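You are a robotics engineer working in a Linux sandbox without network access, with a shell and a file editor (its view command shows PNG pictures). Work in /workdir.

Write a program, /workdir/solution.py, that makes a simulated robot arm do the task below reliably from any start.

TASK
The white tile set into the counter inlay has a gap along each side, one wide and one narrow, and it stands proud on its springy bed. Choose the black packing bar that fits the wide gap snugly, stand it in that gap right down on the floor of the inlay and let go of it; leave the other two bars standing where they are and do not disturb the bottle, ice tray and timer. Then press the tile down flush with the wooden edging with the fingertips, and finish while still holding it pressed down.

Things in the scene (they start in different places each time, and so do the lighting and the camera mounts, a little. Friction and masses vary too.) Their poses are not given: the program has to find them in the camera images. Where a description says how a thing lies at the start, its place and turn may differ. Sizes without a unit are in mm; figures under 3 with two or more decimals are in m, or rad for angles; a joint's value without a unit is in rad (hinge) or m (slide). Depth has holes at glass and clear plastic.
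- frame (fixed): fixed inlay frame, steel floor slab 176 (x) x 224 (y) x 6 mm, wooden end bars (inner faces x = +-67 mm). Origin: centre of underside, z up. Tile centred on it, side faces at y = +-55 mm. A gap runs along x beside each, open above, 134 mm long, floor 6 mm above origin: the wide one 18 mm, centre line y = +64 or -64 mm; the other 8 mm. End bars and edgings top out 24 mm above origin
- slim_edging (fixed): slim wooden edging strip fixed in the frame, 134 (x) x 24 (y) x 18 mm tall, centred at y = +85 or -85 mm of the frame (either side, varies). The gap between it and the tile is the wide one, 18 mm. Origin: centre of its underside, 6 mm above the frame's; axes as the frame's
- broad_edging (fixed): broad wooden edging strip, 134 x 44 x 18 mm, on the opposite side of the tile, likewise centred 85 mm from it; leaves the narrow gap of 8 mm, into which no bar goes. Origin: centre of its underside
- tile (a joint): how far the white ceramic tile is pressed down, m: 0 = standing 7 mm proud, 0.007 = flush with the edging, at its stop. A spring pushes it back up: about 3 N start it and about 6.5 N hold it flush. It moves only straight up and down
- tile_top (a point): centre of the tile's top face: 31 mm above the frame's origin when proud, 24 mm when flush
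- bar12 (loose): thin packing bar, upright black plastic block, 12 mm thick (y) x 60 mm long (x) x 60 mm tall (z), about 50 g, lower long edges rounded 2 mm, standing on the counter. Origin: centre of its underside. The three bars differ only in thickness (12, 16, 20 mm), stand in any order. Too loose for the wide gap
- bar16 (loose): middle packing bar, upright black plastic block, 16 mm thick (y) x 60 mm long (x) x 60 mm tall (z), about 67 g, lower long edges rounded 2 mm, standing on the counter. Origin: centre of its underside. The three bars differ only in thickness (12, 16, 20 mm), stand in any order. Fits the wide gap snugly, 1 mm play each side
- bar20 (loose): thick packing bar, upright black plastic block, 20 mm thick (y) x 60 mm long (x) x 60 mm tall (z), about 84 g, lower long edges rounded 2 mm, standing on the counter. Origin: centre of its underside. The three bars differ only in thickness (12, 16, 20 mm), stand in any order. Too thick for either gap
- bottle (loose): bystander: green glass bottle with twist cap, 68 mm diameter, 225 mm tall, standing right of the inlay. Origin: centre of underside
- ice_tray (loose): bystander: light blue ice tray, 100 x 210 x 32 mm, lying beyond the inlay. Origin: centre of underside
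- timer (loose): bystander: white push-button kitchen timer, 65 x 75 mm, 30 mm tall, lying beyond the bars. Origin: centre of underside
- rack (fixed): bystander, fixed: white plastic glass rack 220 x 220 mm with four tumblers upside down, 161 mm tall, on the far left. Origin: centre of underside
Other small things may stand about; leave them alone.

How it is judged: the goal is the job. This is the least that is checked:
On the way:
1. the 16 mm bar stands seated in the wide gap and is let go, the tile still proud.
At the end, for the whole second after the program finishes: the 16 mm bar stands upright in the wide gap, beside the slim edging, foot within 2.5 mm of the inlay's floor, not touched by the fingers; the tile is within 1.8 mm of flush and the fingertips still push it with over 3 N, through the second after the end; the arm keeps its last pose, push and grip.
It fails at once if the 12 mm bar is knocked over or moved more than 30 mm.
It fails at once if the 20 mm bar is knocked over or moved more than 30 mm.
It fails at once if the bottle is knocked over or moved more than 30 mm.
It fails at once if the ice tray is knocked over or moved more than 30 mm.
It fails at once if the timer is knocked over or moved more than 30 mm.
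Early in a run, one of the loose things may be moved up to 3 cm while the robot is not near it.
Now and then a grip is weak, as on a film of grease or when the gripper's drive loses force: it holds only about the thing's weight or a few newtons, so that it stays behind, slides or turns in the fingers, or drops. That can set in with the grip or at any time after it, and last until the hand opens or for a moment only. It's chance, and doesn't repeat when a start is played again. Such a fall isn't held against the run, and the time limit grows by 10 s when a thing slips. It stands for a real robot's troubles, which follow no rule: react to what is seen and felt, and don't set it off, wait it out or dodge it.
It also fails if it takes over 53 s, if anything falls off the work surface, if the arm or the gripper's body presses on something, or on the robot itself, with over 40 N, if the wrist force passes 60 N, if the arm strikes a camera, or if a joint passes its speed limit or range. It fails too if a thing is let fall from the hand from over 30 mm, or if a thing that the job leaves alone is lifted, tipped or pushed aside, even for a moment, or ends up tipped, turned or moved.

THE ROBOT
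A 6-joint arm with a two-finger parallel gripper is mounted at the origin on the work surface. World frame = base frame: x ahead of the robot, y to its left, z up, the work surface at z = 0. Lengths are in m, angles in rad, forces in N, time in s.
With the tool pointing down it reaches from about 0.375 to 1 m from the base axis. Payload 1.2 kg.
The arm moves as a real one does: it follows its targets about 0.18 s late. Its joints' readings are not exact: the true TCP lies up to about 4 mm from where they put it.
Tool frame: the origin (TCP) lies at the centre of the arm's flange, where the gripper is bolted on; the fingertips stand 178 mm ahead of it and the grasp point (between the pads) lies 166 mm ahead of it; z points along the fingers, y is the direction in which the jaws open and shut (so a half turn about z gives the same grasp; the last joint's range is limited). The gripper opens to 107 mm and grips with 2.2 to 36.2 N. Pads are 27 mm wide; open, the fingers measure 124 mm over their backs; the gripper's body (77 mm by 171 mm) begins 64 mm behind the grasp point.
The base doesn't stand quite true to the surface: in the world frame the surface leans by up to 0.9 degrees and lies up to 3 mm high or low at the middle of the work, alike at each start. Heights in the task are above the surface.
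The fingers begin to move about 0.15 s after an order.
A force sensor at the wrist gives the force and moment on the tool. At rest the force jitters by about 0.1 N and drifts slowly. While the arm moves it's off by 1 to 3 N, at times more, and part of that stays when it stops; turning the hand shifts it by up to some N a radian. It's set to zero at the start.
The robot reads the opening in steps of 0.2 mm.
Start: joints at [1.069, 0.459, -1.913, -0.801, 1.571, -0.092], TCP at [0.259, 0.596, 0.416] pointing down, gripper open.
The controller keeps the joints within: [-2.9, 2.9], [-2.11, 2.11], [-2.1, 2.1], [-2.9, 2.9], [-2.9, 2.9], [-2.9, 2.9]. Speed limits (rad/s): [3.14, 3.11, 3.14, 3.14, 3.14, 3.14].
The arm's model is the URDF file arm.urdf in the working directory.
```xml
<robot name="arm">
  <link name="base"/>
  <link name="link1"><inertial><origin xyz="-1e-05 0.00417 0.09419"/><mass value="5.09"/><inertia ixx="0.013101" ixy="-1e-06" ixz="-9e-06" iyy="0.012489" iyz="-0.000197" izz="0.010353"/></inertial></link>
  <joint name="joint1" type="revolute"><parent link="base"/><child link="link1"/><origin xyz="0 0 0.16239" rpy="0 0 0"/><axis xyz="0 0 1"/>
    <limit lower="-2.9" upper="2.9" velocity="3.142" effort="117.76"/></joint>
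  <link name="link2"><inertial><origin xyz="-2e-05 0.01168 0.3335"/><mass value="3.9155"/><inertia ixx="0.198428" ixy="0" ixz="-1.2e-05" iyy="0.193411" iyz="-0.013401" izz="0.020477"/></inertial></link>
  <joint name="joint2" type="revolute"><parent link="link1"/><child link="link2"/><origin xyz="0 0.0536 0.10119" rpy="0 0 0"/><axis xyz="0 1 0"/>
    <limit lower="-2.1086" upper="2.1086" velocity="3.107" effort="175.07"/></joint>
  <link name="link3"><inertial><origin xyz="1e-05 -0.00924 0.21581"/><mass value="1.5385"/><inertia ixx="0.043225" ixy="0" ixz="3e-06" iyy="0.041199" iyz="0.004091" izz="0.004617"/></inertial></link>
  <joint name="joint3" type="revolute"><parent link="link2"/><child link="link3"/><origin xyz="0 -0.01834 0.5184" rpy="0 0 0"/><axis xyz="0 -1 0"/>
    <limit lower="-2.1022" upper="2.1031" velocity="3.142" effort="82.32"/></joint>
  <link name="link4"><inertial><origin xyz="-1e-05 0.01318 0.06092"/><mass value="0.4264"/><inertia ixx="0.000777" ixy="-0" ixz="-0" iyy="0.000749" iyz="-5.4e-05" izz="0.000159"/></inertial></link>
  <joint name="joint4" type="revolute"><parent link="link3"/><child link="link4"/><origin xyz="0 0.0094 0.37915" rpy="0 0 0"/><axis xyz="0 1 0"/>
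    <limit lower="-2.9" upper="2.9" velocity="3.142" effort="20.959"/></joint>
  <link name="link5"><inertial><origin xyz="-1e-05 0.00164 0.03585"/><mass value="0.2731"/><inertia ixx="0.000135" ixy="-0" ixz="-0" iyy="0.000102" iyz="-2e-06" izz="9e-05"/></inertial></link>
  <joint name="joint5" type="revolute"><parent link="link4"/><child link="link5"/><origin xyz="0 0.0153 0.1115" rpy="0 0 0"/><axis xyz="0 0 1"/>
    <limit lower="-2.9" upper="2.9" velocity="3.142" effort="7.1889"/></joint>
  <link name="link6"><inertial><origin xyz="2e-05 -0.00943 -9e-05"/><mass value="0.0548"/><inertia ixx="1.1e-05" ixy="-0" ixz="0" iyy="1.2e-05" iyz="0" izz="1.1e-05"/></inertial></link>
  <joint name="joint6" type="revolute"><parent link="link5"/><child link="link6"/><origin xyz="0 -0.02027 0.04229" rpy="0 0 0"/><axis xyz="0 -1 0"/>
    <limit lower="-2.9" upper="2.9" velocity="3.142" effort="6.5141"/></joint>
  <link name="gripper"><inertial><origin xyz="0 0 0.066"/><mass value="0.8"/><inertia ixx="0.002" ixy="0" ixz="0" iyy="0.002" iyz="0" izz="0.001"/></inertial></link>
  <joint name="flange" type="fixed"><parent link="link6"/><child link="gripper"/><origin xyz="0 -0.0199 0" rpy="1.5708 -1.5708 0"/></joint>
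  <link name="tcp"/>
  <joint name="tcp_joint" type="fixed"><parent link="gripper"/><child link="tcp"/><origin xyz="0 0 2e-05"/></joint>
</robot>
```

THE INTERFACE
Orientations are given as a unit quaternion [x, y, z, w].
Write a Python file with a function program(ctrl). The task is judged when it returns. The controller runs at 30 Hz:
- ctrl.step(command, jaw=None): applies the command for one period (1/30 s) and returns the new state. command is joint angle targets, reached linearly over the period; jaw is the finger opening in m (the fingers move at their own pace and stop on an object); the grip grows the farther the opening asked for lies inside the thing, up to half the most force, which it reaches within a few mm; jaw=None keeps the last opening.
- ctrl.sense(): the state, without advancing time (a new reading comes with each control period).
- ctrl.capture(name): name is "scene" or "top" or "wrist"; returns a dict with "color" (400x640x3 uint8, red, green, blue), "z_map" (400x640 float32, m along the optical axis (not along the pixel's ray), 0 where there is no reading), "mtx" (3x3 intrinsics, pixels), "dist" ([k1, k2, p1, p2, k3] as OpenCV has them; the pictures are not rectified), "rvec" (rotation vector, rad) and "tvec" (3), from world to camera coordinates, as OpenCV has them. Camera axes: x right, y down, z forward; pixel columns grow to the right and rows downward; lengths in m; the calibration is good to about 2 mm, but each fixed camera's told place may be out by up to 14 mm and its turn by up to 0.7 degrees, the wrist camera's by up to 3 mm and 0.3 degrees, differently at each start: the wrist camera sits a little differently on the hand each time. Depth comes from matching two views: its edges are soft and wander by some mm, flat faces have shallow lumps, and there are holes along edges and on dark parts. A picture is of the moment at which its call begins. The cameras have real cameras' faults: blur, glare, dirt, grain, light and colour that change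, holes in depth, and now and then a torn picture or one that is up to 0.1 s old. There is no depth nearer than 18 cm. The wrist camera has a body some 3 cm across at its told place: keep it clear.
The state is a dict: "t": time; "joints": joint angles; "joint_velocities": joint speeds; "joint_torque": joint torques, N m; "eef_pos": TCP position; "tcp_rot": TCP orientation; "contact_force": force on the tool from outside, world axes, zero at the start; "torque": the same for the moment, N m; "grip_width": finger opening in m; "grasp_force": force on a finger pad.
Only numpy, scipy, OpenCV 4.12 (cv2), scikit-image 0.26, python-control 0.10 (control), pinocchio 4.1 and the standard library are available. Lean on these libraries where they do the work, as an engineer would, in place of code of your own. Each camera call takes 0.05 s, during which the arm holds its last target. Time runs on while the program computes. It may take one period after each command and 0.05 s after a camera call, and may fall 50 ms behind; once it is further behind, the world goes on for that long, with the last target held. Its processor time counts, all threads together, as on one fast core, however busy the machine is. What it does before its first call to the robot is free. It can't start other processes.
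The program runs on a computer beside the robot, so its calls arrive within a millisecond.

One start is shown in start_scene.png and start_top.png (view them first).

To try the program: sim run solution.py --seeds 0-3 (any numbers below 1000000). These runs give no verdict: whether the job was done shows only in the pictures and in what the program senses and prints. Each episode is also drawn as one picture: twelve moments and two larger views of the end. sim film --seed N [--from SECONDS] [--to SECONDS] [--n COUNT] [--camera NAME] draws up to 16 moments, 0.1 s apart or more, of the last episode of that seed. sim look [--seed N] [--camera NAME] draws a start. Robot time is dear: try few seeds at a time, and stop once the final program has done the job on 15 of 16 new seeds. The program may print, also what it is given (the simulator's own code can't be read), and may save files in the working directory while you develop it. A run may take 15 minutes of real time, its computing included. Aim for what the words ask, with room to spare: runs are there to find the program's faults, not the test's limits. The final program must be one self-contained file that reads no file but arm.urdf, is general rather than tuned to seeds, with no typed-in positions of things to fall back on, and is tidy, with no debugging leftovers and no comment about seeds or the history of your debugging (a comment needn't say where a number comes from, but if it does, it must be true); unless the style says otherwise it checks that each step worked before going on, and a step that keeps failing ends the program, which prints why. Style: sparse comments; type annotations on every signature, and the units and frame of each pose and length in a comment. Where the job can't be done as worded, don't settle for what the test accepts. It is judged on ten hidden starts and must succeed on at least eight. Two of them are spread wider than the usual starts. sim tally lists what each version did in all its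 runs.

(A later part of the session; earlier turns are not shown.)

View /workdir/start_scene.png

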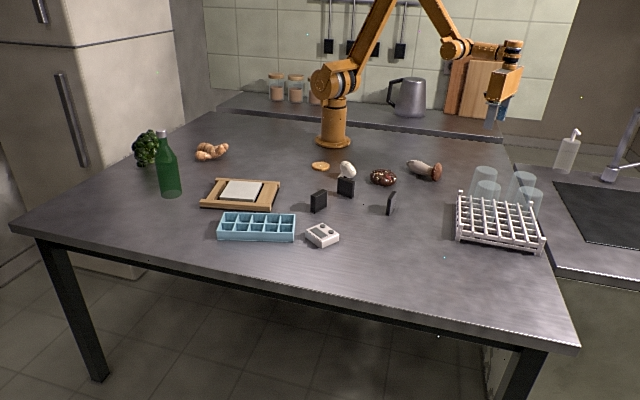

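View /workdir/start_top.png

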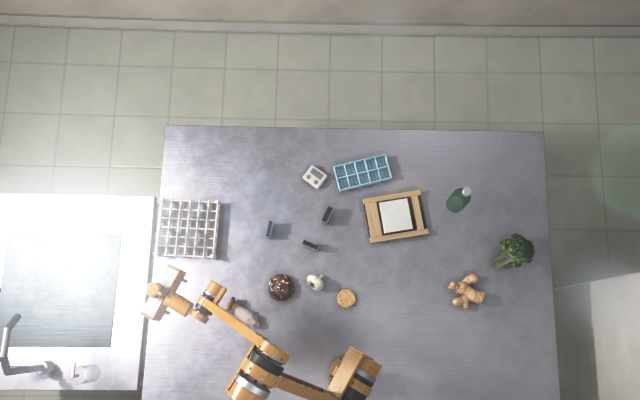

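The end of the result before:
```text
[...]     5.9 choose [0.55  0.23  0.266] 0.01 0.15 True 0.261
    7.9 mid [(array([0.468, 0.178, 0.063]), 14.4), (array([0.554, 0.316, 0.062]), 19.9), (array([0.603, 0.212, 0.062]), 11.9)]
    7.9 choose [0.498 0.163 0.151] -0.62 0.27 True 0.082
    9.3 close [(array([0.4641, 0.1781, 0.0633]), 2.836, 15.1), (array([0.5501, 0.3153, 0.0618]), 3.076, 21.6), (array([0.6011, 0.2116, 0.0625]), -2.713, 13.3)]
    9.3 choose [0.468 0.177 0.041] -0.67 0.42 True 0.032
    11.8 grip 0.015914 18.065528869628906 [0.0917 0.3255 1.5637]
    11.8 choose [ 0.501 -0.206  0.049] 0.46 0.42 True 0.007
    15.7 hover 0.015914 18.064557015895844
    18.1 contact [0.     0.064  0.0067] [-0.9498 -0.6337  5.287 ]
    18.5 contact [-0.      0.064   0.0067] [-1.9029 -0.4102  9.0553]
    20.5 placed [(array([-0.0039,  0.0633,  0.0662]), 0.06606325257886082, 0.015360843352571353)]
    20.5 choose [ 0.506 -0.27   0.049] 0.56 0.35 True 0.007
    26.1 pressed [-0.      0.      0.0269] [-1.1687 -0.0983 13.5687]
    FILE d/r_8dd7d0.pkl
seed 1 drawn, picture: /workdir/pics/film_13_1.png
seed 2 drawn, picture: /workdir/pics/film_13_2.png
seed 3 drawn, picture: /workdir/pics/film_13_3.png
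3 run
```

View /workdir/pics/film_13_3.png

```bash
cd /workdir; cat > sh.py <<'E'
from v import *
import matplotlib; matplotlib.use('Agg'); import matplotlib.pyplot as plt
from scipy.spatial.transform import Rotation as R
def caps(seed,idx=None,depth=False,out='m.png'):
    o=pickle.load(open(f'd/s{seed}.pkl','rb'));C=o['caps'];C=[C[i] for i in idx] if idx else C[1:]
    I=[show(c) if depth else c['color'][...,::-1].copy() for c in C]
    for i,c in zip(I,C):cv2.putText(i,f"{c['s']['t']:.1f}",(5,20),0,.6,(0,255,255))
    n=1 if depth else 3
    while len(I)%n:I.append(I[0]*0)
    cv2.imwrite(out,np.vstack([np.hstack(I[i:i+n]) for i in range(0,len(I),n)]))
def plot(seeds,t0=0,t1=99,out='p.png'):
    fig,ax=plt.subplots(3,len(seeds),figsize=(17,11),squeeze=False,sharex='col')
    for k,sd in enumerate(seeds):
        L=[s for c,j,s in pickle.load(open(f'd/s{sd}.pkl','rb'))['log'] if t0<s['t']<t1];t=[s['t'] for s in L]
        ax[0,k].plot(t,[s['contact_force'] for s in L]);ax[1,k].plot(t,[(s['eef_pos']+R.from_quat(s['tcp_rot']).apply([0,0,.178]))[2]*1000 for s in L]);ax[2,k].plot(t,[(s['grip_width']*1000,s['grasp_force']) for s in L])
        for a in ax[:,k]:a.grid()
    plt.tight_layout();plt.savefig(out,dpi=80)
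E
python3 -c "
from sh import *
caps(2);plot([1,2],14,30)"
```

View /workdir/m.png

View /workdir/p.png

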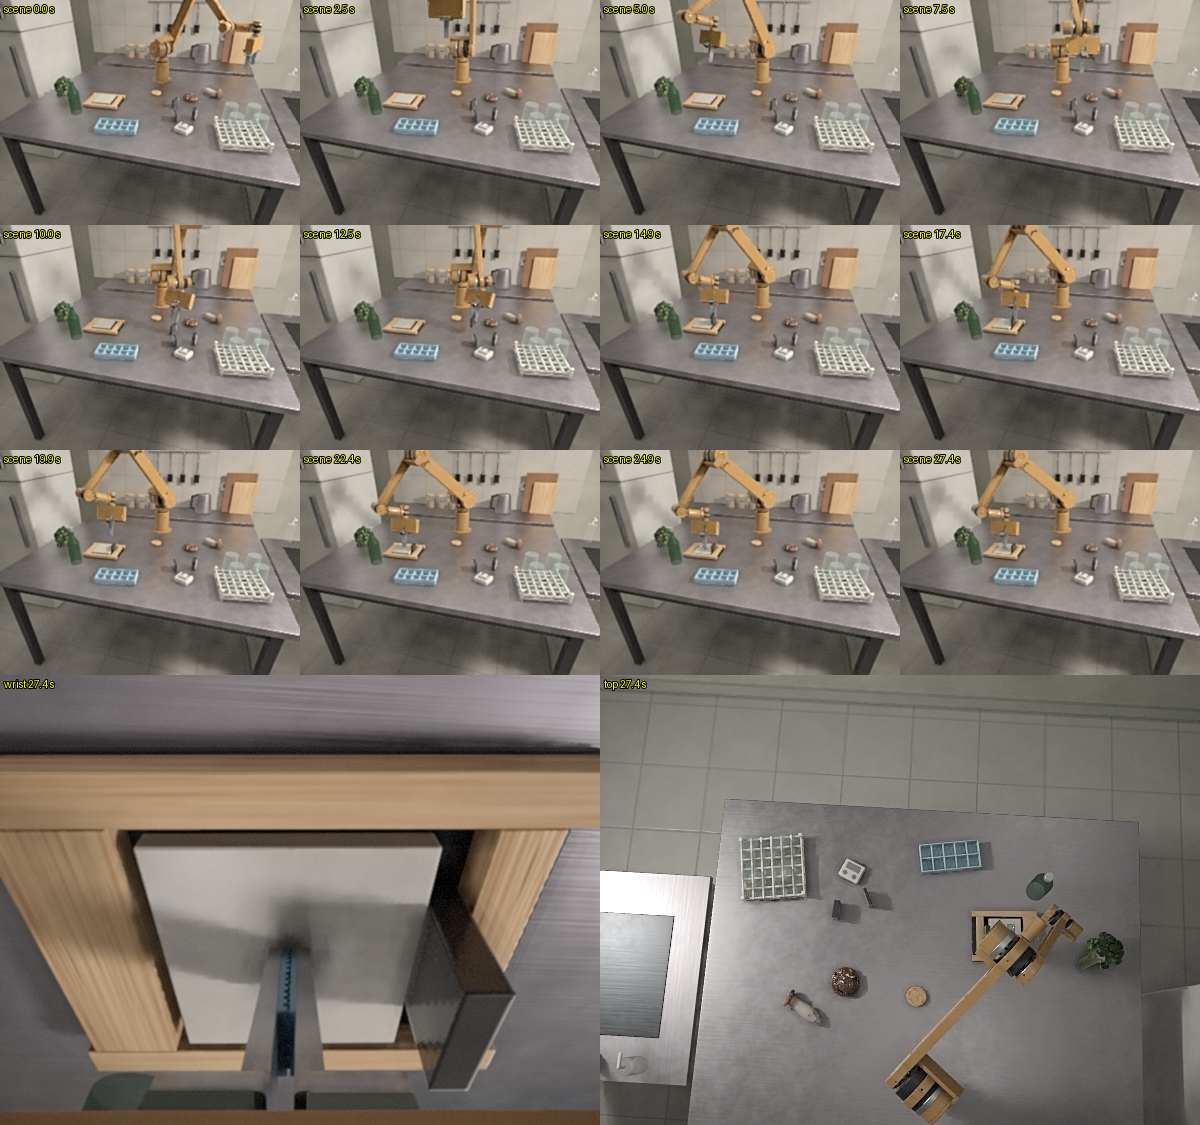

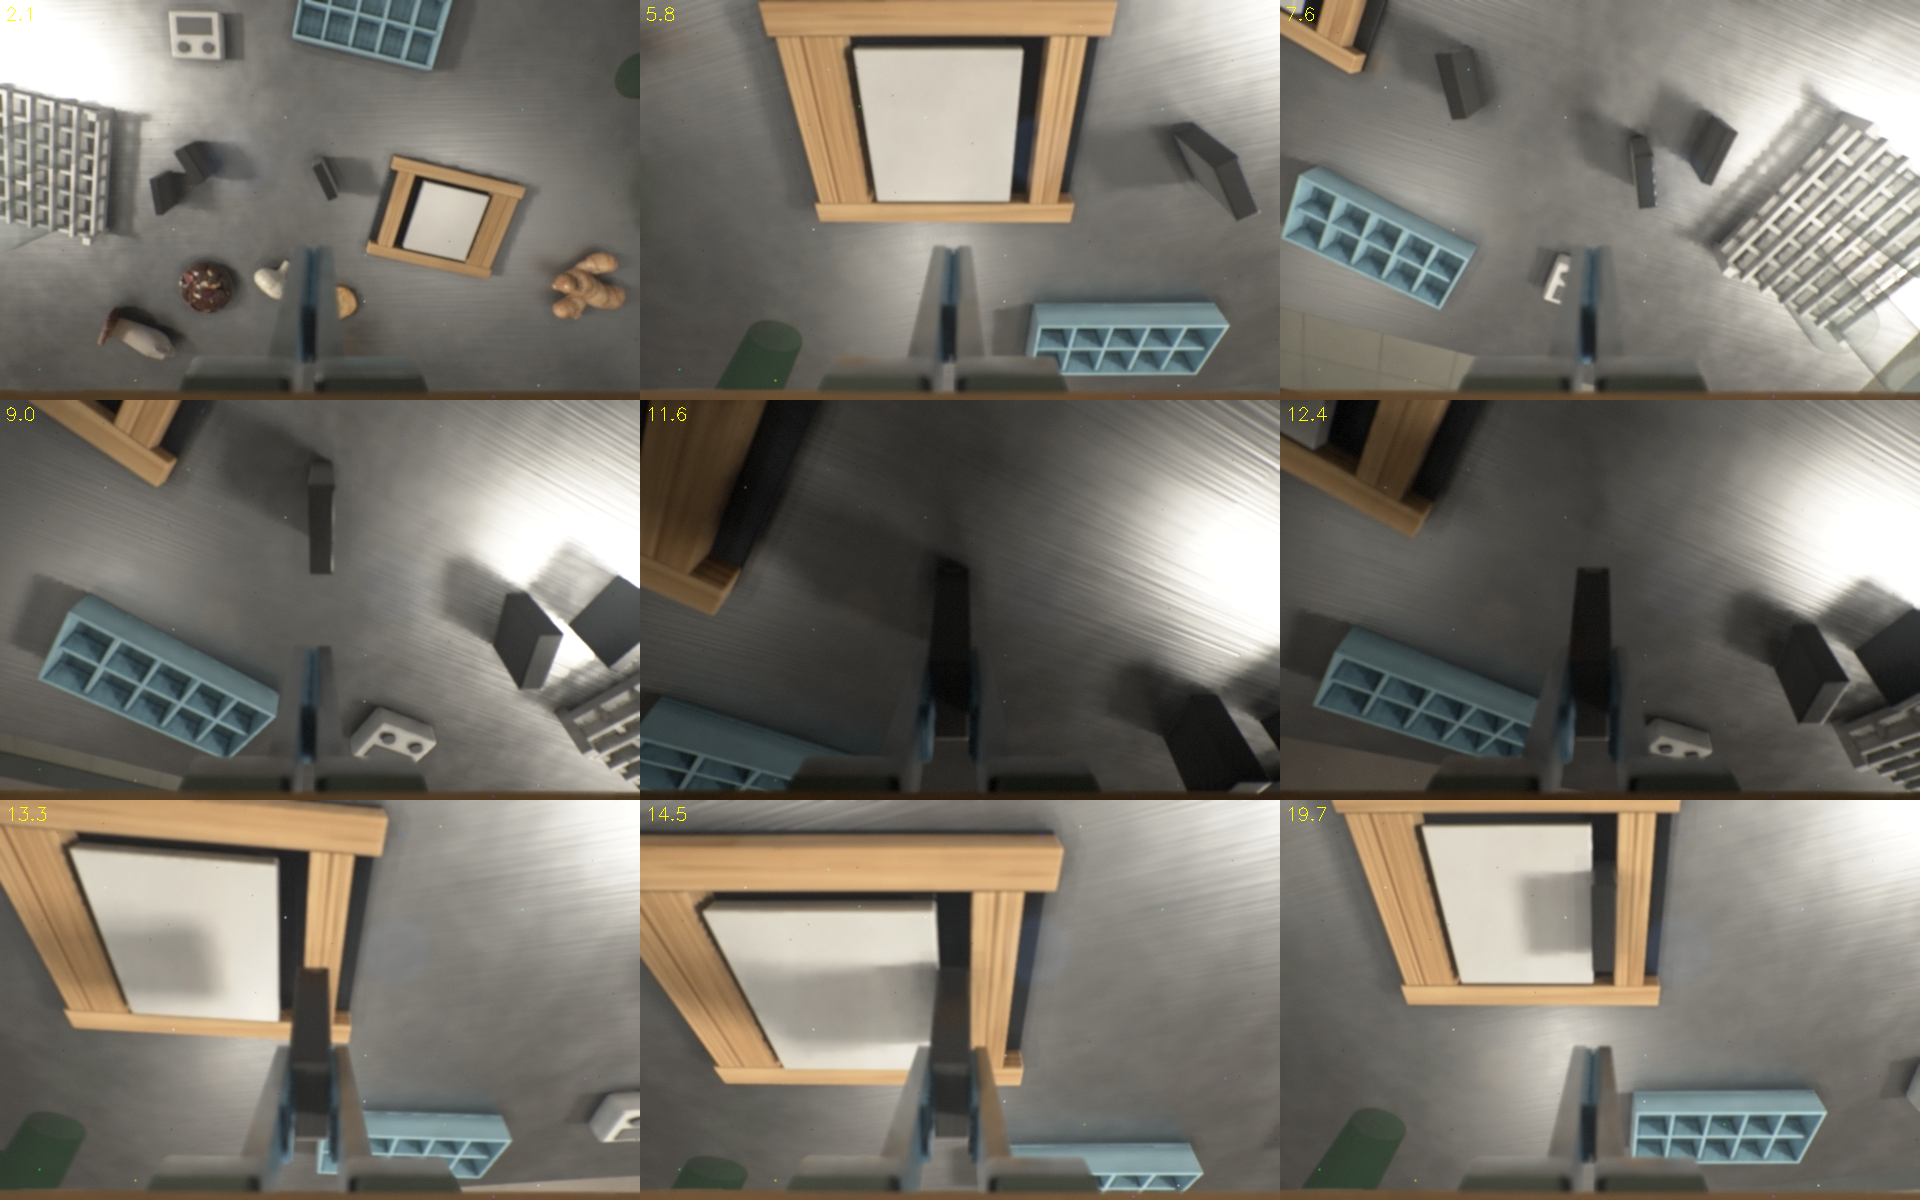

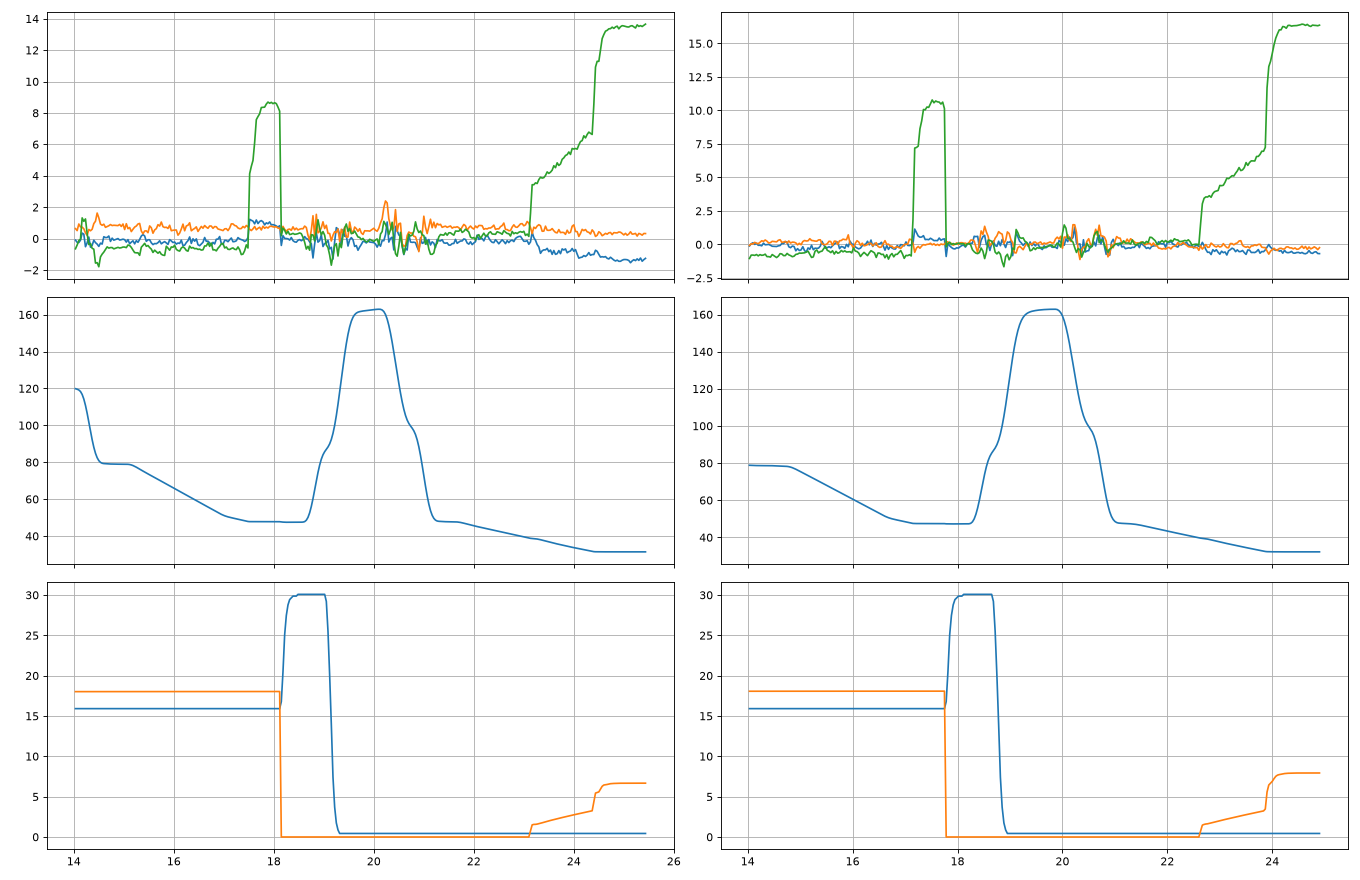

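```bash
cd /workdir; cat > ed.py <<'E'
s=open('solution.py').read()
def between(a,b,new):
    global s
    i=s.index(a);j=s.index(b,i) if b else len(s);s=s[:i]+new+s[j:]
def rep(a,b):
    global s
    assert s.count(a)==1,a
    s=s.replace(a,b)
rep("import Callable, Iterable","import Callable, Iterable, Iterator")
rep("from typing import Any","from itertools import product\nfrom typing import Any")
rep("CAMERA_FROM_TIP = np.array([0.083, 0.005, -0.157])\n","CAMERA_FROM_TIP = np.array([0.083, 0.005, -0.157])\nFIRM_GRIP = 8.0  # N on a pad\n")
rep("GRIP_DEPTH = 0.022  # fingertips below the bar's top\n","""EDGE_LOSS = 0.0007  # by which a bar's top face measures too thin in the depth picture
GRIP_DEPTH = 0.022  # fingertips below the bar's top
HANG = BAR_SIZE - GRIP_DEPTH  # the held bar's foot below the fingertips
OPEN_ACROSS = 0.030  # jaw opening around a bar's thickness
OPEN_ALONG = 0.076  # jaw opening around its length
ATTEMPTS = 4
""")
rep('''    def shifted(self, offset''','''    @staticmethod
    def from_axes(tip: Array, axes: Array) -> Pose:
        yaw, roll, tilt = Rotation.from_matrix(axes * [1, -1, -1]).as_euler("ZXY")
        return Pose(tip, yaw, tilt, roll)

    def raised_to(self, z: float) -> Pose:
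        return self.shifted(up(max(0.0, z - self.tip[2])))

    def shifted(self, offset''')
between("    def wrist_spheres","    def step(",'''    def wrist_spheres(self, joints: Array) -> Array:
        """Centres (m, world) and radii of spheres that cover the wrist links and, last, the camera."""
        pin.framesForwardKinematics(self.model, self.data, joints)
        link, tool = self.data.oMi[4], self.data.oMf[self.tcp]
        housing = [link.act(np.array([0.0, y, 0.0])) for y in (-0.075, -0.045, -0.015, 0.015)]
        shaft = [link.act(np.array([0.0, 0.015, z])) for z in (0.04, 0.08, 0.12, 0.155)]
        centres = [*housing, *shaft, tool.act(up(-0.05)), tool.act(CAMERA_FROM_TIP + up(TIP_Z))]
        return np.c_[centres, [0.035] * 9 + [0.022]]

    def forearm_distance(self, joints: Array, points: Array) -> float:
        """Least distance (m) of world points from the forearm's centre line."""
        pin.forwardKinematics(self.model, self.data, joints)
        link = self.data.oMi[3]
        local = (points - link.translation) @ link.rotation
        nearest = np.clip(local, [0.0, -0.015, 0.0], [0.0, -0.015, 0.38])
        return float(np.linalg.norm(local - nearest, axis=1).min())

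''')
rep('''    def flip_wrist(''','''    def feel_down(self, distance: float, speed: float, limit: float, give: Array | None = None,
                  stop: Callable[[], bool] | None = None) -> bool:
        """Creep down (m, m/s), yielding along a world axis; True once it is pushed back or stopped."""
        for _ in range(round(distance / speed / PERIOD)):
            if self.force()[2] > limit or (stop is not None and stop()):
                return True
            velocity = -speed * self.lean[:, 2]
            if give is not None:
                push = self.force() @ give
                velocity = velocity + 0.001 * (push - np.clip(push, -1.0, 1.0)) * give
            self.step(self.target.shifted(velocity * PERIOD))
        return bool(self.force()[2] > limit)

    def flip_wrist(''')
rep('''    def align_with(''','''    def holds(self, width: float, tolerance: float = THICKNESS_TOLERANCE) -> bool:
        return abs(self.opening() - width) < tolerance

    def grips_firmly(self) -> bool:
        return bool(self.state["grasp_force"] > FIRM_GRIP)

    def align_with(''')
between("    def footprint(","@dataclass(frozen=True)\nclass Inlay",'''    def distance(self, point: Array) -> float:
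        """Horizontal distance (m) from a world point."""
        return float(np.linalg.norm((self.top - point)[:2]))

    def footprint(self) -> Array:
        """World points that cover the top face and a rim around it."""
        x, y = BAR_SIZE / 2 + 0.008, self.thickness / 2 + 0.008
        grid = box_points((-x, x), (-y, y), (0.0, 0.0), pitch=0.002)
        return self.top + grid @ [along(self.yaw), across(self.yaw), up(1.0)]


@dataclass(frozen=True)
class FallenBar:
    centre: Array  # m, world: centre of the block
    axes: Array  # world; columns: its length, its upturned face's normal, foot to top

    def footprint(self) -> Array:
        half = BAR_SIZE / 2 + 0.005
        grid = box_points((-half, half), (0.0, 0.0), (-half, half), pitch=0.002)
        return self.centre + grid @ self.axes.T


@dataclass(frozen=True)
class Whereabouts:
    """Where the bar was last in the hand."""

    point: Array  # m, world
    yaw: float  # rad, world heading of its length


''')
between("def find_bars","def inlay_mismatch",'''def find_bars(view: View, support: float = 0.0) -> list[Bar]:
    """Upright bars that stand on something of the given height (m)."""
    bars = []
    for mask in view.patches(support + BAR_SIZE - 0.005, support + BAR_SIZE + 0.006, 60):
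        height = float(np.nanmedian(view.height[mask]))
        points = view.cast(mask, height)
        spread, directions = np.linalg.eigh(np.cov(points[:, :2].T))
        thickness, length = np.sqrt(12 * spread) + EDGE_LOSS
        if (abs(length - BAR_SIZE) < 0.009 and 0.006 < thickness < 0.028
                and abs(height - support - BAR_SIZE) < 0.003):
            bars.append(Bar(points.mean(axis=0), azimuth(directions[:, 1]), float(thickness), height))
    return bars


def merge_bars(new: list[Bar], old: list[Bar]) -> list[Bar]:
    return new + [bar for bar in old if all(bar.distance(other.top) > 0.04 for other in new)]


def find_fallen_bar(view: View, last: Whereabouts) -> FallenBar | None:
    """A raised flat square of the bar's size, with its foot towards where it came down."""
    seen = np.isfinite(view.height)
    weight = cv2.GaussianBlur(seen.astype(np.float32), (0, 0), 1.5)
    height = cv2.GaussianBlur(np.nan_to_num(view.height), (0, 0), 1.5) / np.maximum(weight, 1e-6)
    pixel = np.linalg.norm(view.origin - view.lifted(last.point, 0.0)) / view.matrix[0, 0]
    gentle = (np.hypot(*np.gradient(height)) < pixel) & (height > 0.008) & (weight > 0.2)
    count, labels, stats, _ = cv2.connectedComponentsWithStats(
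        cv2.morphologyEx(gentle.astype(np.uint8), cv2.MORPH_OPEN, np.ones((7, 7), np.uint8)))
    for label in range(1, count):
        if not 0.25 < stats[label, cv2.CC_STAT_AREA] * (pixel / BAR_SIZE) ** 2 < 2.0:
            continue
        core = view.points[(labels == label) & seen].astype(float)
        middle = core.mean(axis=0)
        spread, directions = np.linalg.eigh(np.cov(core.T))
        normal = directions[:, 0] * np.sign(directions[2, 0])
        face = view.points[(cv2.dilate((labels == label).astype(np.uint8), np.ones((9, 9))) > 0) & seen] - middle
        face = face[np.abs(face @ normal) < 0.002]
        centre, size, degrees = cv2.minAreaRect((1000 * face @ directions[:, 1:]).astype(np.float32))
        print("   face", middle, np.sqrt(spread[0]), normal, size)
        if spread[0] > 0.0015 ** 2 or np.abs(np.array(size) / 1000 - BAR_SIZE).max() > 0.007:
            continue
        centre = middle + directions[:, 1:] @ centre / 1000 - normal * BAR_THICKNESS / 2
        sides = [directions[:, 1:] @ along(np.radians(degrees + 90 * k))[:2] for k in range(4)]
        toppled = across(last.yaw) * np.sign((centre - last.point) @ across(last.yaw))
        upright = sides[int(np.argmax(np.array(sides) @ toppled))]
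        return FallenBar(centre, np.c_[np.cross(normal, upright), normal, upright])
    return None


''')
rep('''    print("edges", np.round(lines, 4).tolist())\n''','')
rep('''    def local(self, points: Array) -> Array:
        return (points - self.tile) @ self.axes() + up(TILE_HEIGHT)
''','''    def local(self, points: Array) -> Array:
        return (points - self.tile) @ self.axes() + up(TILE_HEIGHT)

    def seats(self, bar: Bar) -> bool:
        x, y, _ = self.local(bar.top)
        return abs(x) < 0.04 and abs(y - GAP_Y) < 0.005 and abs(bar.height - FLOOR_HEIGHT - BAR_SIZE) < 0.002
''')
between('class Job:','def program','''class Planner:
    """Picks hand poses and paths that are within reach and clear of the terrain."""

    def __init__(self, arm: Arm, terrain: Terrain) -> None:
        self.arm = arm
        self.terrain = terrain
        x, y = BODY_HALF_SIZE
        self.body = box_points((-x, x), (-y, y), (-TIP_Z, -BODY_BEHIND_TIP), pitch=0.02)
        self.finger = box_points((-PAD_HALF_WIDTH, PAD_HALF_WIDTH), (0.0, FINGER_THICKNESS),
                                 (-BODY_BEHIND_TIP, 0.0), pitch=0.007)

    def headroom(self, pose: Pose, opening: float, touch: float = 0.0) -> float:
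        """Least height (m) of hand and wrist over the terrain; the fingers may be short by touch."""
        joints = self.arm.solve(pose)
        if joints is None:
            return -np.inf
        finger = self.finger + [0.0, opening / 2, 0.0]
        axes = self.arm.lean @ pose.rotation()
        body, fingers = (part @ axes.T + pose.tip for part in (self.body, np.r_[finger, finger * [1, -1, 1]]))
        spheres = self.arm.wrist_spheres(joints)
        if (self.arm.forearm_distance(joints, body) < 0.028
                or self.arm.forearm_distance(joints, spheres[-1:, :3]) < 0.06):
            return -np.inf
        tallest = self.terrain.tallest
        return min((body[:, 2] - tallest(body, 0.016)).min() - 0.008,
                   (fingers[:, 2] - tallest(fingers, 0.004)).min() + touch,
                   (spheres[:, 2] - spheres[:, 3] - tallest(spheres, 0.045)).min() - 0.005)

    def choose(self, poses: Iterable[Pose], opening: float = 0.0, rise: float = 0.0) -> Pose:
        """The first pose that is clear and can be left by a rise (m), or else the clearest."""
        best, most = None, -np.inf
        for pose in poses:
            room = self.headroom(pose, opening)
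            if room > most and self.headroom(pose.shifted(up(rise)), opening) > -np.inf:
                best, most = pose, room
                if room > 0:
                    break
        if best is None:
            raise Failure("no suitable pose is within reach")
        print("   choose", best.tip.round(3), round(best.twist(), 2), best.tilt, best.folded, round(most, 3))
        return best

    def is_clear(self, start: Pose, goal: Pose, opening: float) -> bool:
        return all(self.headroom(start.towards(goal, share), opening) > 0 for share in np.linspace(0.1, 0.9, 9))

    def route(self, goal: Pose) -> list[Pose]:
        """Waypoints to a goal: straight if that is clear, else over the top."""
        start, opening = self.arm.target, self.arm.opening()
        if start.folded != goal.folded or self.is_clear(start, goal, opening):
            return [goal]
        for rise in (0.0, 0.04, 0.08, 0.12):
            z = max(start.tip[2], goal.tip[2]) + rise
            first, second = start.raised_to(z), goal.raised_to(z)
            if self.is_clear(first, second, opening):
                print("   over the top", rise)
                return [first, second, goal]
        print("   no route")
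        return [goal]

    def carry_z(self, start: Array, goal: Array) -> float:
        """World z of the fingertips at which the held bar clears all between two world points."""
        return float(self.terrain.tallest(np.linspace(start, goal, 60), 0.044).max()) + HANG + 0.022

    def free_spots(self, near: Array) -> list[Array]:
        """Points of the counter (m, world) with room to stand a bar and grip it, nearest first."""
        spots = near + box_points((-0.24, 0.24), (-0.24, 0.24), (0.0, 0.0), pitch=0.04)
        spots[:, 2] = self.terrain.tallest(spots, 0.004)
        radius = np.linalg.norm(spots[:, :2], axis=1)
        free = (self.terrain.tallest(spots, 0.06) < near[2] + 0.008) & (radius > 0.42) & (radius < 0.70)
        return sorted(spots[free], key=lambda spot: np.linalg.norm(spot - near))

    def fallen_grips(self, bar: FallenBar) -> Iterator[Pose]:
        """Grips across a fallen bar's length, slanted so that the hand still points down afterwards."""
        length, normal, upright = bar.axes.T
        for slant, side in product((0.75, 0.6, 0.9, 0.45, 0.3, 0.15), (1, -1)):
            z = -np.cos(slant) * normal - np.sin(slant) * upright
            low_corner = bar.centre + 0.015 * upright - (BAR_THICKNESS / 2 - 0.002) * normal
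            tip = low_corner + PAD_HALF_WIDTH * (np.sin(slant) * normal - np.cos(slant) * upright)
            axes = np.c_[np.cross(side * length, z), side * length, z]
            yield Pose.from_axes(tip, self.arm.lean.T @ axes)

    def erection(self, bar: FallenBar, counter_z: float) -> tuple[Pose, Pose, float, Array]:
        """Grip, set-down pose, world z of the turn between them, and the spot it then stands on."""
        spots = self.free_spots(np.r_[bar.centre[:2], counter_z])[:24]
        for grip in self.fallen_grips(bar):
            if self.headroom(grip, OPEN_ALONG, touch=0.005) < 0:
                continue
            held_axes = bar.axes.T @ self.arm.lean @ grip.rotation()
            held_tip = bar.axes.T @ (grip.tip - bar.centre) + up(BAR_SIZE / 2)
            for spot, turn in product(spots, (0.0, 0.5, -0.5, 1.0, -1.0, 1.5, -1.5)):
                spot = np.r_[spot[:2], counter_z]
                axes = Rotation.from_euler("z", azimuth(spot) + turn + np.pi / 2).as_matrix()
                place = Pose.from_axes(spot + axes @ held_tip, axes @ held_axes)
                if self.headroom(place, OPEN_ALONG) < 0:
                    continue
                z = self.carry_z(grip.tip, place.tip) + 0.015
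                if self.is_clear(grip.raised_to(z), place.raised_to(z), OPEN_ALONG):
                    return grip, place, z, spot
        raise Failure("the fallen bar lies where it cannot be stood up")


class Job:
    def __init__(self, ctrl: Any) -> None:
        self.arm = Arm(ctrl)
        self.camera = WristCamera(self.arm)
        self.terrain = Terrain()
        self.planner = Planner(self.arm, self.terrain)
        self.other_bars: list[Bar] = []

    def report(self, text: str) -> None:
        print(f"{self.arm.state['t']:5.1f} s  {text}")

    def travel(self, goal: Pose, jaw: float) -> None:
        for pose in self.planner.route(goal):
            if np.linalg.norm(pose.tip - self.arm.target.tip) + np.abs(self.arm.target.turn_to(pose)).sum() > 1e-4:
                self.arm.move(pose, speed=0.45, jaw=jaw)

    def look(self, poses: Iterable[Pose]) -> View:
        self.travel(self.planner.choose(poses), jaw=0.0)
        view = self.camera.look()
        self.terrain.update(view)
        return view

    def look_over(self, point: Array, distance: float) -> View:
        return self.look(viewpoint(point, distance, azimuth(point) + np.pi, tilt) for tilt in (0.15, 0.3, 0.45, 0.6))

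    def survey(self) -> tuple[Inlay, list[Bar]]:
        inlay, bars = None, []
        for point in SURVEY_POINTS:
            view = self.look([Pose(np.array(point), 0.0, folded=False)])
            self.terrain.add_glass(view)
            self.camera.calibrate(view)
            inlay = inlay or find_inlay(view)
            bars = merge_bars(find_bars(view), bars)
            if inlay is not None and len(bars) >= 3:
                break
        if inlay is None or not bars:
            raise Failure("the inlay or the bars are not in sight")
        return inlay, bars

    def measure_inlay(self, rough: Inlay) -> Inlay:
        self.arm.align_with(rough.normal)
        for distance, y in ((0.27, 0.025), (0.29, 0.0), (0.32, 0.04)):
            view = self.look(viewpoint(rough.point(0.0, y, TILE_HEIGHT), distance, rough.inward(), tilt)
                             for tilt in (0.3, 0.45, 0.6))
            self.camera.calibrate(view)
            inlay = find_inlay(view)
            fine = inlay and refine_inlay(view, inlay)
            print("   side", np.round(self.camera.side_errors, 4))
            if fine is not None:
                self.report(f"wide gap at {np.round(fine.point(0.0, GAP_Y, FLOOR_HEIGHT), 3)} m")
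                return fine
        raise Failure("the tile's edges cannot be measured")

    @staticmethod
    def headings(bar: Bar) -> Iterator[tuple[float, float, bool]]:
        """Yaw, tilt and wrist fold with the jaws across a bar, best first."""
        inward = nearest_half_turn(bar.yaw, azimuth(bar.top) + np.pi)
        for folded, tilt, turn in product((True, False), (0.42, 0.25), (0.0, np.pi)):
            yield inward + turn, tilt, folded

    def inspect(self, bar: Bar) -> Bar | None:
        """Measure a bar from close by, looking along it so that no side face shows."""
        for _ in range(3):
            view = self.look(viewpoint(bar.top, 0.235, yaw, tilt - 0.15, folded)
                             for yaw, tilt, folded in self.headings(bar))
            seen = [other for other in find_bars(view, bar.height - BAR_SIZE) if other.distance(bar.top) < 0.045]
            if seen:
                bar = seen[int(np.argmin([other.distance(bar.top) for other in seen]))]
                if abs((view.origin - bar.top) @ across(bar.yaw)) < 0.016:
                    self.report(f"bar at {np.round(bar.top, 3)} m is {bar.thickness * 1000:.1f} mm thick")
                    return bar
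        return None

    def choose_bar(self, bars: list[Bar]) -> Bar:
        for distance in (0.37, 0.44):
            view = self.look_over(np.mean([bar.top for bar in bars], axis=0), distance)
            bars = merge_bars(find_bars(view), bars)
            for candidate in sorted(bars, key=Bar.misfit):
                bar = self.inspect(candidate)
                if bar is not None and bar.misfit() < THICKNESS_TOLERANCE:
                    self.other_bars = [other for other in bars if other.distance(bar.top) > 0.04]
                    return bar
        raise Failure("no bar measures 16 mm")

    def close_on(self, width: float, opening: float, tolerance: float) -> bool:
        """Shut the jaws on something of a width (m), once more if the grip comes out weak."""
        self.arm.set_jaw(0.0)
        if self.arm.holds(width, tolerance) and not self.arm.grips_firmly():
            self.report("the grip is weak; gripping again")
            self.arm.set_jaw(opening)
            self.arm.set_jaw(0.0)
        return self.arm.holds(width, tolerance)

    def let_go(self, opening: float) -> None:
        self.arm.set_jaw(opening)
        self.arm.move(self.arm.target.shifted(up(0.055)))

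    def grasp(self, bar: Bar) -> bool:
        arm = self.arm
        self.terrain.erase(bar.footprint(), bar.top[2] - BAR_SIZE)
        grip = self.planner.choose(
            (Pose(bar.top - up(GRIP_DEPTH) + (slide - 0.01 * tilt) * along(yaw), yaw, tilt, folded=folded)
             for (yaw, tilt, folded), slide in product(self.headings(bar), (0.0, 0.012, -0.012))),
            OPEN_ACROSS, rise=0.085)
        self.travel(grip.shifted(up(GRIP_DEPTH + 0.018)), jaw=OPEN_ACROSS)
        arm.settle()
        arm.zero_force()
        if not arm.move(grip, speed=0.05, stop=lambda: arm.force()[2] > 6.0):
            arm.halt()
            return False
        arm.settle()
        return self.close_on(BAR_THICKNESS, OPEN_ACROSS, THICKNESS_TOLERANCE)

    def dropped(self) -> bool:
        return not self.arm.holds(BAR_THICKNESS)

    def carry(self, inlay: Inlay) -> Pose | None:
        """Bring the bar over the gap; returns the pose that seats it, None if the bar is lost."""
        arm, grip = self.arm, self.arm.target
        seat = self.planner.choose(
            (Pose(inlay.point(x, GAP_Y, FLOOR_HEIGHT + HANG), inlay.inward(), grip.tilt)
             for x in (0.0, 0.015, -0.015, 0.025, -0.025)), OPEN_ACROSS, rise=0.08)
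        z = self.planner.carry_z(grip.tip, seat.tip)
        if not arm.move(grip.raised_to(z), speed=0.09, stop=self.dropped):
            return None
        for pose in self.planner.route(seat.raised_to(z)):
            if not arm.move(pose, speed=0.25, stop=self.dropped):
                return None
        return seat

    def insert(self, inlay: Inlay, seat: Pose) -> None:
        """Lower the bar to the floor; if it lands on a rim, try a little to either side."""
        arm, side = self.arm, inlay.axes()[:, 1]
        hover = TILE_HEIGHT + 0.006 - FLOOR_HEIGHT
        for offset in (0.0, 0.0025, -0.0025, 0.0):
            if not arm.move(seat.shifted(hover * inlay.normal + offset * side), speed=0.06, stop=self.dropped):
                return
            arm.settle(0.0004)
            arm.zero_force()
            if not arm.feel_down(hover - 0.003, 0.016, 5.0, side, self.dropped):
                arm.feel_down(0.007, 0.006, 5.0, side, self.dropped)
            foot = inlay.local(arm.tip())[2] - HANG
            self.report(f"foot down at {foot * 1000:.1f} mm, force {np.round(arm.force(), 1)} N")
            arm.halt()
            if self.dropped() or foot < EDGING_HEIGHT - 0.004:
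                return

    def transfer(self, bar: Bar, inlay: Inlay) -> Whereabouts:
        """One try at putting the bar into the gap, ending with the hand empty and clear of it."""
        arm = self.arm
        if not self.grasp(bar):
            self.report("the grasp missed")
            self.let_go(OPEN_ACROSS + 0.008)
            return Whereabouts(bar.top, bar.yaw)
        seat = self.carry(inlay)
        if seat is not None:
            self.insert(inlay, seat)
        last = Whereabouts(arm.tip(), azimuth(arm.tool_axes()[:, 1]) + np.pi / 2)
        if self.dropped():
            self.report("the bar slipped out")
        self.let_go(OPEN_ACROSS)
        return last

    def stand_up(self, bar: FallenBar, view: View) -> Whereabouts:
        """Turn a fallen bar upright and set it down on a free spot."""
        arm = self.arm
        counter_z = float(view.counter_z(bar.centre))
        self.terrain.erase(bar.footprint(), counter_z)
        grip, place, z, spot = self.planner.erection(bar, counter_z)
        print("   erect", bar, grip, place, z, sep="\\n    ")
        self.travel(grip.raised_to(z), jaw=OPEN_ALONG)
        arm.move(grip.shifted(up(0.005)), speed=0.1)
        arm.settle()
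        arm.zero_force()
        if arm.feel_down(0.007, 0.01, 3.0):
            arm.halt()
            arm.move(arm.target.shifted(up(0.001)))
        arm.settle()

        def lost() -> bool:
            return not arm.holds(BAR_SIZE, 0.004)

        if (self.close_on(BAR_SIZE, OPEN_ALONG, 0.004)
                and arm.move(grip.raised_to(z), speed=0.1, stop=lost)
                and arm.move(place.raised_to(z), speed=0.2, stop=lost)
                and arm.move(place.shifted(up(0.008)), speed=0.08, stop=lost)):
            arm.settle()
            arm.zero_force()
            arm.feel_down(0.016, 0.01, 3.0, stop=lost)
            arm.halt()
        last = Whereabouts(arm.tip(), azimuth(arm.tool_axes()[:, 1]))
        self.let_go(OPEN_ALONG)
        return last

    def find_again(self, last: Whereabouts, inlay: Inlay) -> Bar:
        """The 16 mm bar, standing, wherever it has come to rest."""
        for distance in (0.30, 0.42, 0.30, 0.42):
            point = np.r_[last.point[:2], inlay.tile[2]]
            if np.abs(inlay.local(point)[:2] - [0.0, GAP_Y]).max() < 0.03 and distance < 0.4:
                view = self.look(viewpoint(point + up(0.03), 0.25, inlay.inward(), tilt) for tilt in (0.3, 0.45, 0.6))
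            else:
                view = self.look_over(point, distance)
            bars = [bar for support in (TILE_HEIGHT, EDGING_HEIGHT, FLOOR_HEIGHT, 0.0)
                    for bar in find_bars(view, support)
                    if bar.misfit() < 0.004 and all(bar.distance(other.top) > 0.02 for other in self.other_bars)]
            for candidate in bars:
                bar = candidate if inlay.seats(candidate) else self.inspect(candidate)
                if bar is not None and (inlay.seats(bar) or bar.misfit() < THICKNESS_TOLERANCE):
                    return bar
            fallen = find_fallen_bar(view, last)
            if fallen is not None:
                self.report("the bar has fallen over; standing it up")
                last = self.stand_up(fallen, view)
        raise Failure("the 16 mm bar cannot be found standing")

    def press(self, inlay: Inlay) -> None:
        """Push the tile through its spring travel onto its stop and keep pushing."""
        arm = self.arm
        for x in (0.0, 0.02):
            start = self.planner.choose(Pose(inlay.point(x, 0.0, TILE_HEIGHT + 0.013), inlay.inward(), tilt)
                                        for tilt in (0.35, 0.5))
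            self.travel(start.shifted(up(0.05)), jaw=0.0)
            arm.move(start)
            arm.settle()
            arm.zero_force()
            arm.feel_down(0.016, 0.008, 2.0)
            touch = arm.tip()[2]
            for limit in (10.0, 20.0):
                arm.feel_down(0.012, 0.006, limit)
                arm.wait(0.5)
                stroke, push = touch - arm.tip()[2], arm.force()[2]
                if stroke > TILE_HEIGHT - EDGING_HEIGHT - 0.0015 and push > 9.0:
                    self.report(f"tile pressed down by {stroke * 1000:.1f} mm and held with {push:.1f} N")
                    return
            arm.move(start.shifted(up(0.05)))
        raise Failure("the tile does not go down flush")

    def run(self) -> None:
        inlay, bars = self.survey()
        inlay = self.measure_inlay(inlay)
        bar = self.choose_bar(bars)
        for _ in range(ATTEMPTS):
            bar = self.find_again(self.transfer(bar, inlay), inlay)
            if inlay.seats(bar):
                self.report(f"bar seated and let go, its top {bar.height * 1000:.1f} mm over the counter")
                self.press(inlay)
                return
        raise Failure("the bar does not go into the gap")


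''')
open('solution.py','w').write(s)
E
python3 ed.py
cat > hook_drop.txt <<'E'
_h={}
def HOOK(out,c,jaw):
    if not out['log']: return jaw
    st=out['log'][-1][2]
    if 't' not in _h and st['grasp_force']>10:
        _h['t']=st['t']+np.random.default_rng().uniform(1.3,2.1); print('DROP AT',_h['t'])
    if 't' in _h and _h['t']<st['t']<_h['t']+.2: return .024
    return jaw
E
./go.sh 4-7 hook_drop.txt
```

```text
seed 4: ran (34.88 s)
  peaks (forces smoothed over 0.04 s; joint_speed as a share of its limit): {'wrist_N': 14.19, 'joint_speed': 0.78}
  printed:
       choose [0.58 0.05 0.44] -0.09 0.0 False 0.44
       over the top 0.0
       choose [ 0.572 -0.207  0.155] 0.12 0.3 True 0.116
       side [0.0008 0.001 ]
      6.7 s  wide gap at [ 0.546 -0.234  0.008] m
       choose [0.563 0.173 0.272] 0.01 0.15 True 0.27
       choose [0.641 0.171 0.147] -1.2 0.27 True 0.084
     10.2 s  bar at [0.624 0.2   0.059] m is 15.9 mm thick
       choose [0.626 0.196 0.037] -1.23 0.42 True 0.031
    DROP AT 14.33899534219691
       choose [ 0.546 -0.234  0.046] 0.18 0.42 True 0.006
     14.6 s  the bar slipped out
       choose [0.624 0.032 0.179] 0.01 0.15 True 0.176
       face [0.5239 0.0095 0.0603] 0.0007587002916196687 [0.0083 0.0146 0.9999] (15.71918773651123, 49.06886672973633)
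       face [0.7273 0.2215 0.026 ] 0.0013604135315206682 [-0.0108 -0.008   0.9999] (72.08122253417969, 61.6214599609375)
       choose [0.592 0.03  0.295] 0.01 0.15 True 0.292
       choose [ 0.546 -0.004  0.148] -0.39 0.27 True 0.084
     19.2 s  bar at [0.515 0.014 0.061] m is 16.1 mm thick
       choose [0.519 0.012 0.039] -0.42 0.42 True 0.032
       choose [ 0.546 -0.234  0.046] 0.18 0.42 True 0.007
     27.1 s  foot down at 6.1 mm, force [-1.4  0.2  6.2] N
       choose [ 0.568 -0.244  0.166] 0.18 0.3 True 0.128
     29.2 s  bar seated and let go, its top 66.0 mm over the counter
       choose [ 0.561 -0.172  0.046] 0.07 0.35 True 0.007
     33.6 s  tile pressed down by 7.3 mm and held with 14.1 N
    FILE d/r_e35810.pkl
seed 5: ran (45.58 s)
  peaks (forces smoothed over 0.04 s; joint_speed as a share of its limit): {'wrist_N': 15.67, 'joint_speed': 0.78}
  printed:
       choose [0.58 0.05 0.44] -0.09 0.0 False 0.44
       over the top 0.0
       choose [ 0.493 -0.097  0.156] 0.09 0.3 True 0.116
       side [0.0013 0.0015]
      6.6 s  wide gap at [ 0.478 -0.046  0.008] m
       choose [0.526 0.185 0.274] 0.01 0.15 True 0.271
       choose [0.582 0.155 0.149] -0.16 0.27 True 0.083
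      9.6 s  bar at [0.547 0.155 0.061] m is 15.3 mm thick
       choose [0.552 0.155 0.039] -0.15 0.42 True 0.022
    DROP AT 13.654170950551004
       choose [ 0.478 -0.046  0.046] -0.01 0.42 True 0.007
     13.9 s  the bar slipped out
       choose [0.525 0.003 0.18 ] 0.01 0.15 True 0.17
       face [ 0.4099 -0.0252  0.0264] 0.0008038490558946986 [-0.0129  0.0044  0.9999] (23.504865646362305, 97.89075469970703)
       face [ 0.4477 -0.0365  0.0469] 0.0007570952086670776 [0.0221 0.1674 0.9856] (59.12213897705078, 59.7540168762207)
     15.9 s  the bar has fallen over; standing it up
       erect
        FallenBar(centre=array([ 0.4489, -0.0366,  0.0388]), axes=array([[ 0.8944,  0.0221, -0.4467],
           [-0.4438,  0.1674, -0.8803],
           [ 0.0553,  0.9856,  0.1596]]))
        Pose(tip=array([ 0.4467, -0.0406,  0.0427]), yaw=np.float64(1.109559958175248), tilt=np.float64(-0.6005128473572298), roll=np.float64(-0.052977345928615804), folded=True)
        Pose(tip=array([0.5676, 0.0804, 0.0375]), yaw=np.float64(-1.996101104058564), tilt=np.float64(0.8207963267948966), roll=np.float64(-4.440892098500626e-16), folded=True)
        0.10922299027442932
       choose [0.562 0.075 0.296] 0.01 0.15 True 0.291
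       choose [0.593 0.063 0.15 ] -0.51 0.27 True 0.084
     30.1 s  bar at [0.565 0.081 0.061] m is 15.9 mm thick
       choose [0.568 0.079 0.039] -0.55 0.42 True 0.022
       choose [ 0.478 -0.046  0.046] -0.01 0.42 True 0.007
     37.7 s  foot down at 6.3 mm, force [-1.1  0.   7.7] N
       choose [ 0.501 -0.054  0.167] -0.0 0.3 True 0.129
     39.8 s  bar seated and let go, its top 65.7 mm over the counter
       choose [ 0.471 -0.11   0.047] 0.12 0.35 True 0.008
     44.3 s  tile pressed down by 7.3 mm and held with 15.5 N
    FILE d/r_c2de0e.pkl
seed 6: ran (46.68 s)
  peaks (forces smoothed over 0.04 s; joint_speed as a share of its limit): {'wrist_N': 12.29, 'joint_speed': 0.78}
  printed:
       choose [0.58 0.05 0.44] -0.09 0.0 False 0.44
       over the top 0.0
       choose [ 0.651 -0.13   0.16 ] 0.13 0.3 True 0.117
       side [0.0021 0.0018]
      6.8 s  wide gap at [ 0.637 -0.084  0.012] m
       choose [0.573 0.229 0.278] 0.01 0.15 True 0.213
       choose [0.569 0.155 0.153] -0.26 0.27 True 0.084
      9.9 s  bar at [0.533 0.158 0.065] m is 15.8 mm thick
       choose [0.537 0.158 0.043] -0.27 0.42 True 0.032
    DROP AT 14.017276110425264
       choose [ 0.637 -0.084  0.05 ] 0.08 0.42 True 0.007
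     14.2 s  the bar slipped out
       choose [ 0.651 -0.066  0.17 ] 0.05 0.3 True 0.135
       face [ 0.6084 -0.1091  0.0533] 0.0006999226908900634 [0.0021 0.009  1.    ] (60.542579650878906, 59.72819137573242)
     16.1 s  the bar has fallen over; standing it up
       erect
        FallenBar(centre=array([ 0.611 , -0.1088,  0.0453]), axes=array([[ 0.9894,  0.0021, -0.1451],
           [-0.1451,  0.009 , -0.9894],
           [-0.0008,  1.    ,  0.0092]]))
        Pose(tip=array([ 0.6106, -0.1116,  0.0452]), yaw=np.float64(1.4251749148839763), tilt=np.float64(-0.4500504104710591), roll=np.float64(-0.0025126670206194746), folded=True)
        Pose(tip=array([0.4511, 0.0511, 0.0393]), yaw=np.float64(2.2545908597310644), tilt=np.float64(1.1207963267948968), roll=np.float64(0.0), folded=True)
        0.11666781902313232
       choose [0.445 0.045 0.3  ] 0.01 0.15 True 0.29
       over the top 0.0
       choose [0.479 0.066 0.154] 0.55 0.27 True 0.084
     30.1 s  bar at [0.45  0.048 0.066] m is 15.9 mm thick
       choose [0.454 0.051 0.044] 0.58 0.42 True 0.032
       choose [ 0.637 -0.084  0.05 ] 0.08 0.42 True 0.006
     38.2 s  foot down at 5.9 mm, force [ 0.1 -0.1  5.2] N
       choose [ 0.66 -0.09  0.17] 0.08 0.3 True 0.128
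     40.3 s  bar seated and let go, its top 65.7 mm over the counter
       choose [ 0.634 -0.148  0.051] 0.18 0.35 True 0.008
     45.4 s  tile pressed down by 7.2 mm and held with 12.2 N
    FILE d/r_9a36d8.pkl
seed 7: ran (46.8 s)
  peaks (forces smoothed over 0.04 s; joint_speed as a share of its limit): {'wrist_N': 17.03, 'joint_speed': 0.78}
  printed:
       choose [0.58 0.05 0.44] -0.09 0.0 False 0.44
       over the top 0.0
       choose [0.48 0.05 0.44] -0.1 0.0 False 0.411
       choose [ 0.466 -0.077  0.158] 0.03 0.3 True 0.116
       side [-0.0013 -0.0004 -0.0002]
      7.8 s  wide gap at [ 0.446 -0.103  0.011] m
       choose [0.525 0.198 0.276] 0.01 0.15 True 0.27
       choose [0.466 0.22  0.151] -0.2 0.27 True 0.084
     10.8 s  bar at [0.431 0.218 0.063] m is 15.8 mm thick
       choose [0.435 0.219 0.041] -0.21 0.42 True 0.032
    DROP AT 15.025400513603033
       choose [ 0.446 -0.103  0.049] 0.09 0.42 True 0.007
     15.2 s  the bar slipped out
       choose [ 0.47  -0.036  0.182] 0.01 0.15 True 0.144
       face [ 0.4434 -0.103   0.0502] 0.0006723628767222144 [-0.0238 -0.1653  0.986 ] (60.614036560058594, 61.02125930786133)
     17.2 s  the bar has fallen over; standing it up
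       erect
        FallenBar(centre=array([ 0.4453, -0.1021,  0.0423]), axes=array([[ 0.9997, -0.0238,  0.0026],
           [-0.0013, -0.1653, -0.9862],
           [ 0.0239,  0.986 , -0.1652]]))
        Pose(tip=array([ 0.4453, -0.1077,  0.0446]), yaw=np.float64(1.5691478238997063), tilt=np.float64(-0.9273052689892313), roll=np.float64(-0.029850841551817275), folded=True)
        Pose(tip=array([ 0.4421, -0.2222,  0.0399]), yaw=np.float64(-3.104286273538982), tilt=np.float64(0.8207963267948966), roll=np.float64(0.0), folded=True)
        0.1130210280418396
       choose [ 0.434 -0.224  0.298] 0.01 0.15 True 0.29
       choose [ 0.442 -0.254  0.154] -1.0 0.27 True 0.083
     30.4 s  bar at [ 0.443 -0.22   0.066] m is 16.0 mm thick
       choose [ 0.443 -0.224  0.044] -1.05 0.42 True 0.032
       choose [ 0.446 -0.103  0.049] 0.09 0.42 True 0.007
     38.6 s  foot down at 6.4 mm, force [-1.  -0.2  6.9] N
       choose [ 0.468 -0.111  0.169] 0.09 0.3 True 0.128
     40.7 s  bar seated and let go, its top 65.8 mm over the counter
       choose [ 0.455 -0.039  0.049] -0.05 0.35 True 0.008
     45.5 s  tile pressed down by 7.3 mm and held with 16.7 N
    FILE d/r_7071ac.pkl
seed 4 drawn, picture: /workdir/pics/film_17_4.png
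seed 5 drawn, picture: /workdir/pics/film_17_5.png
seed 6 drawn, picture: /workdir/pics/film_17_6.png
seed 7 drawn, picture: /workdir/pics/film_17_7.png
4 run
```

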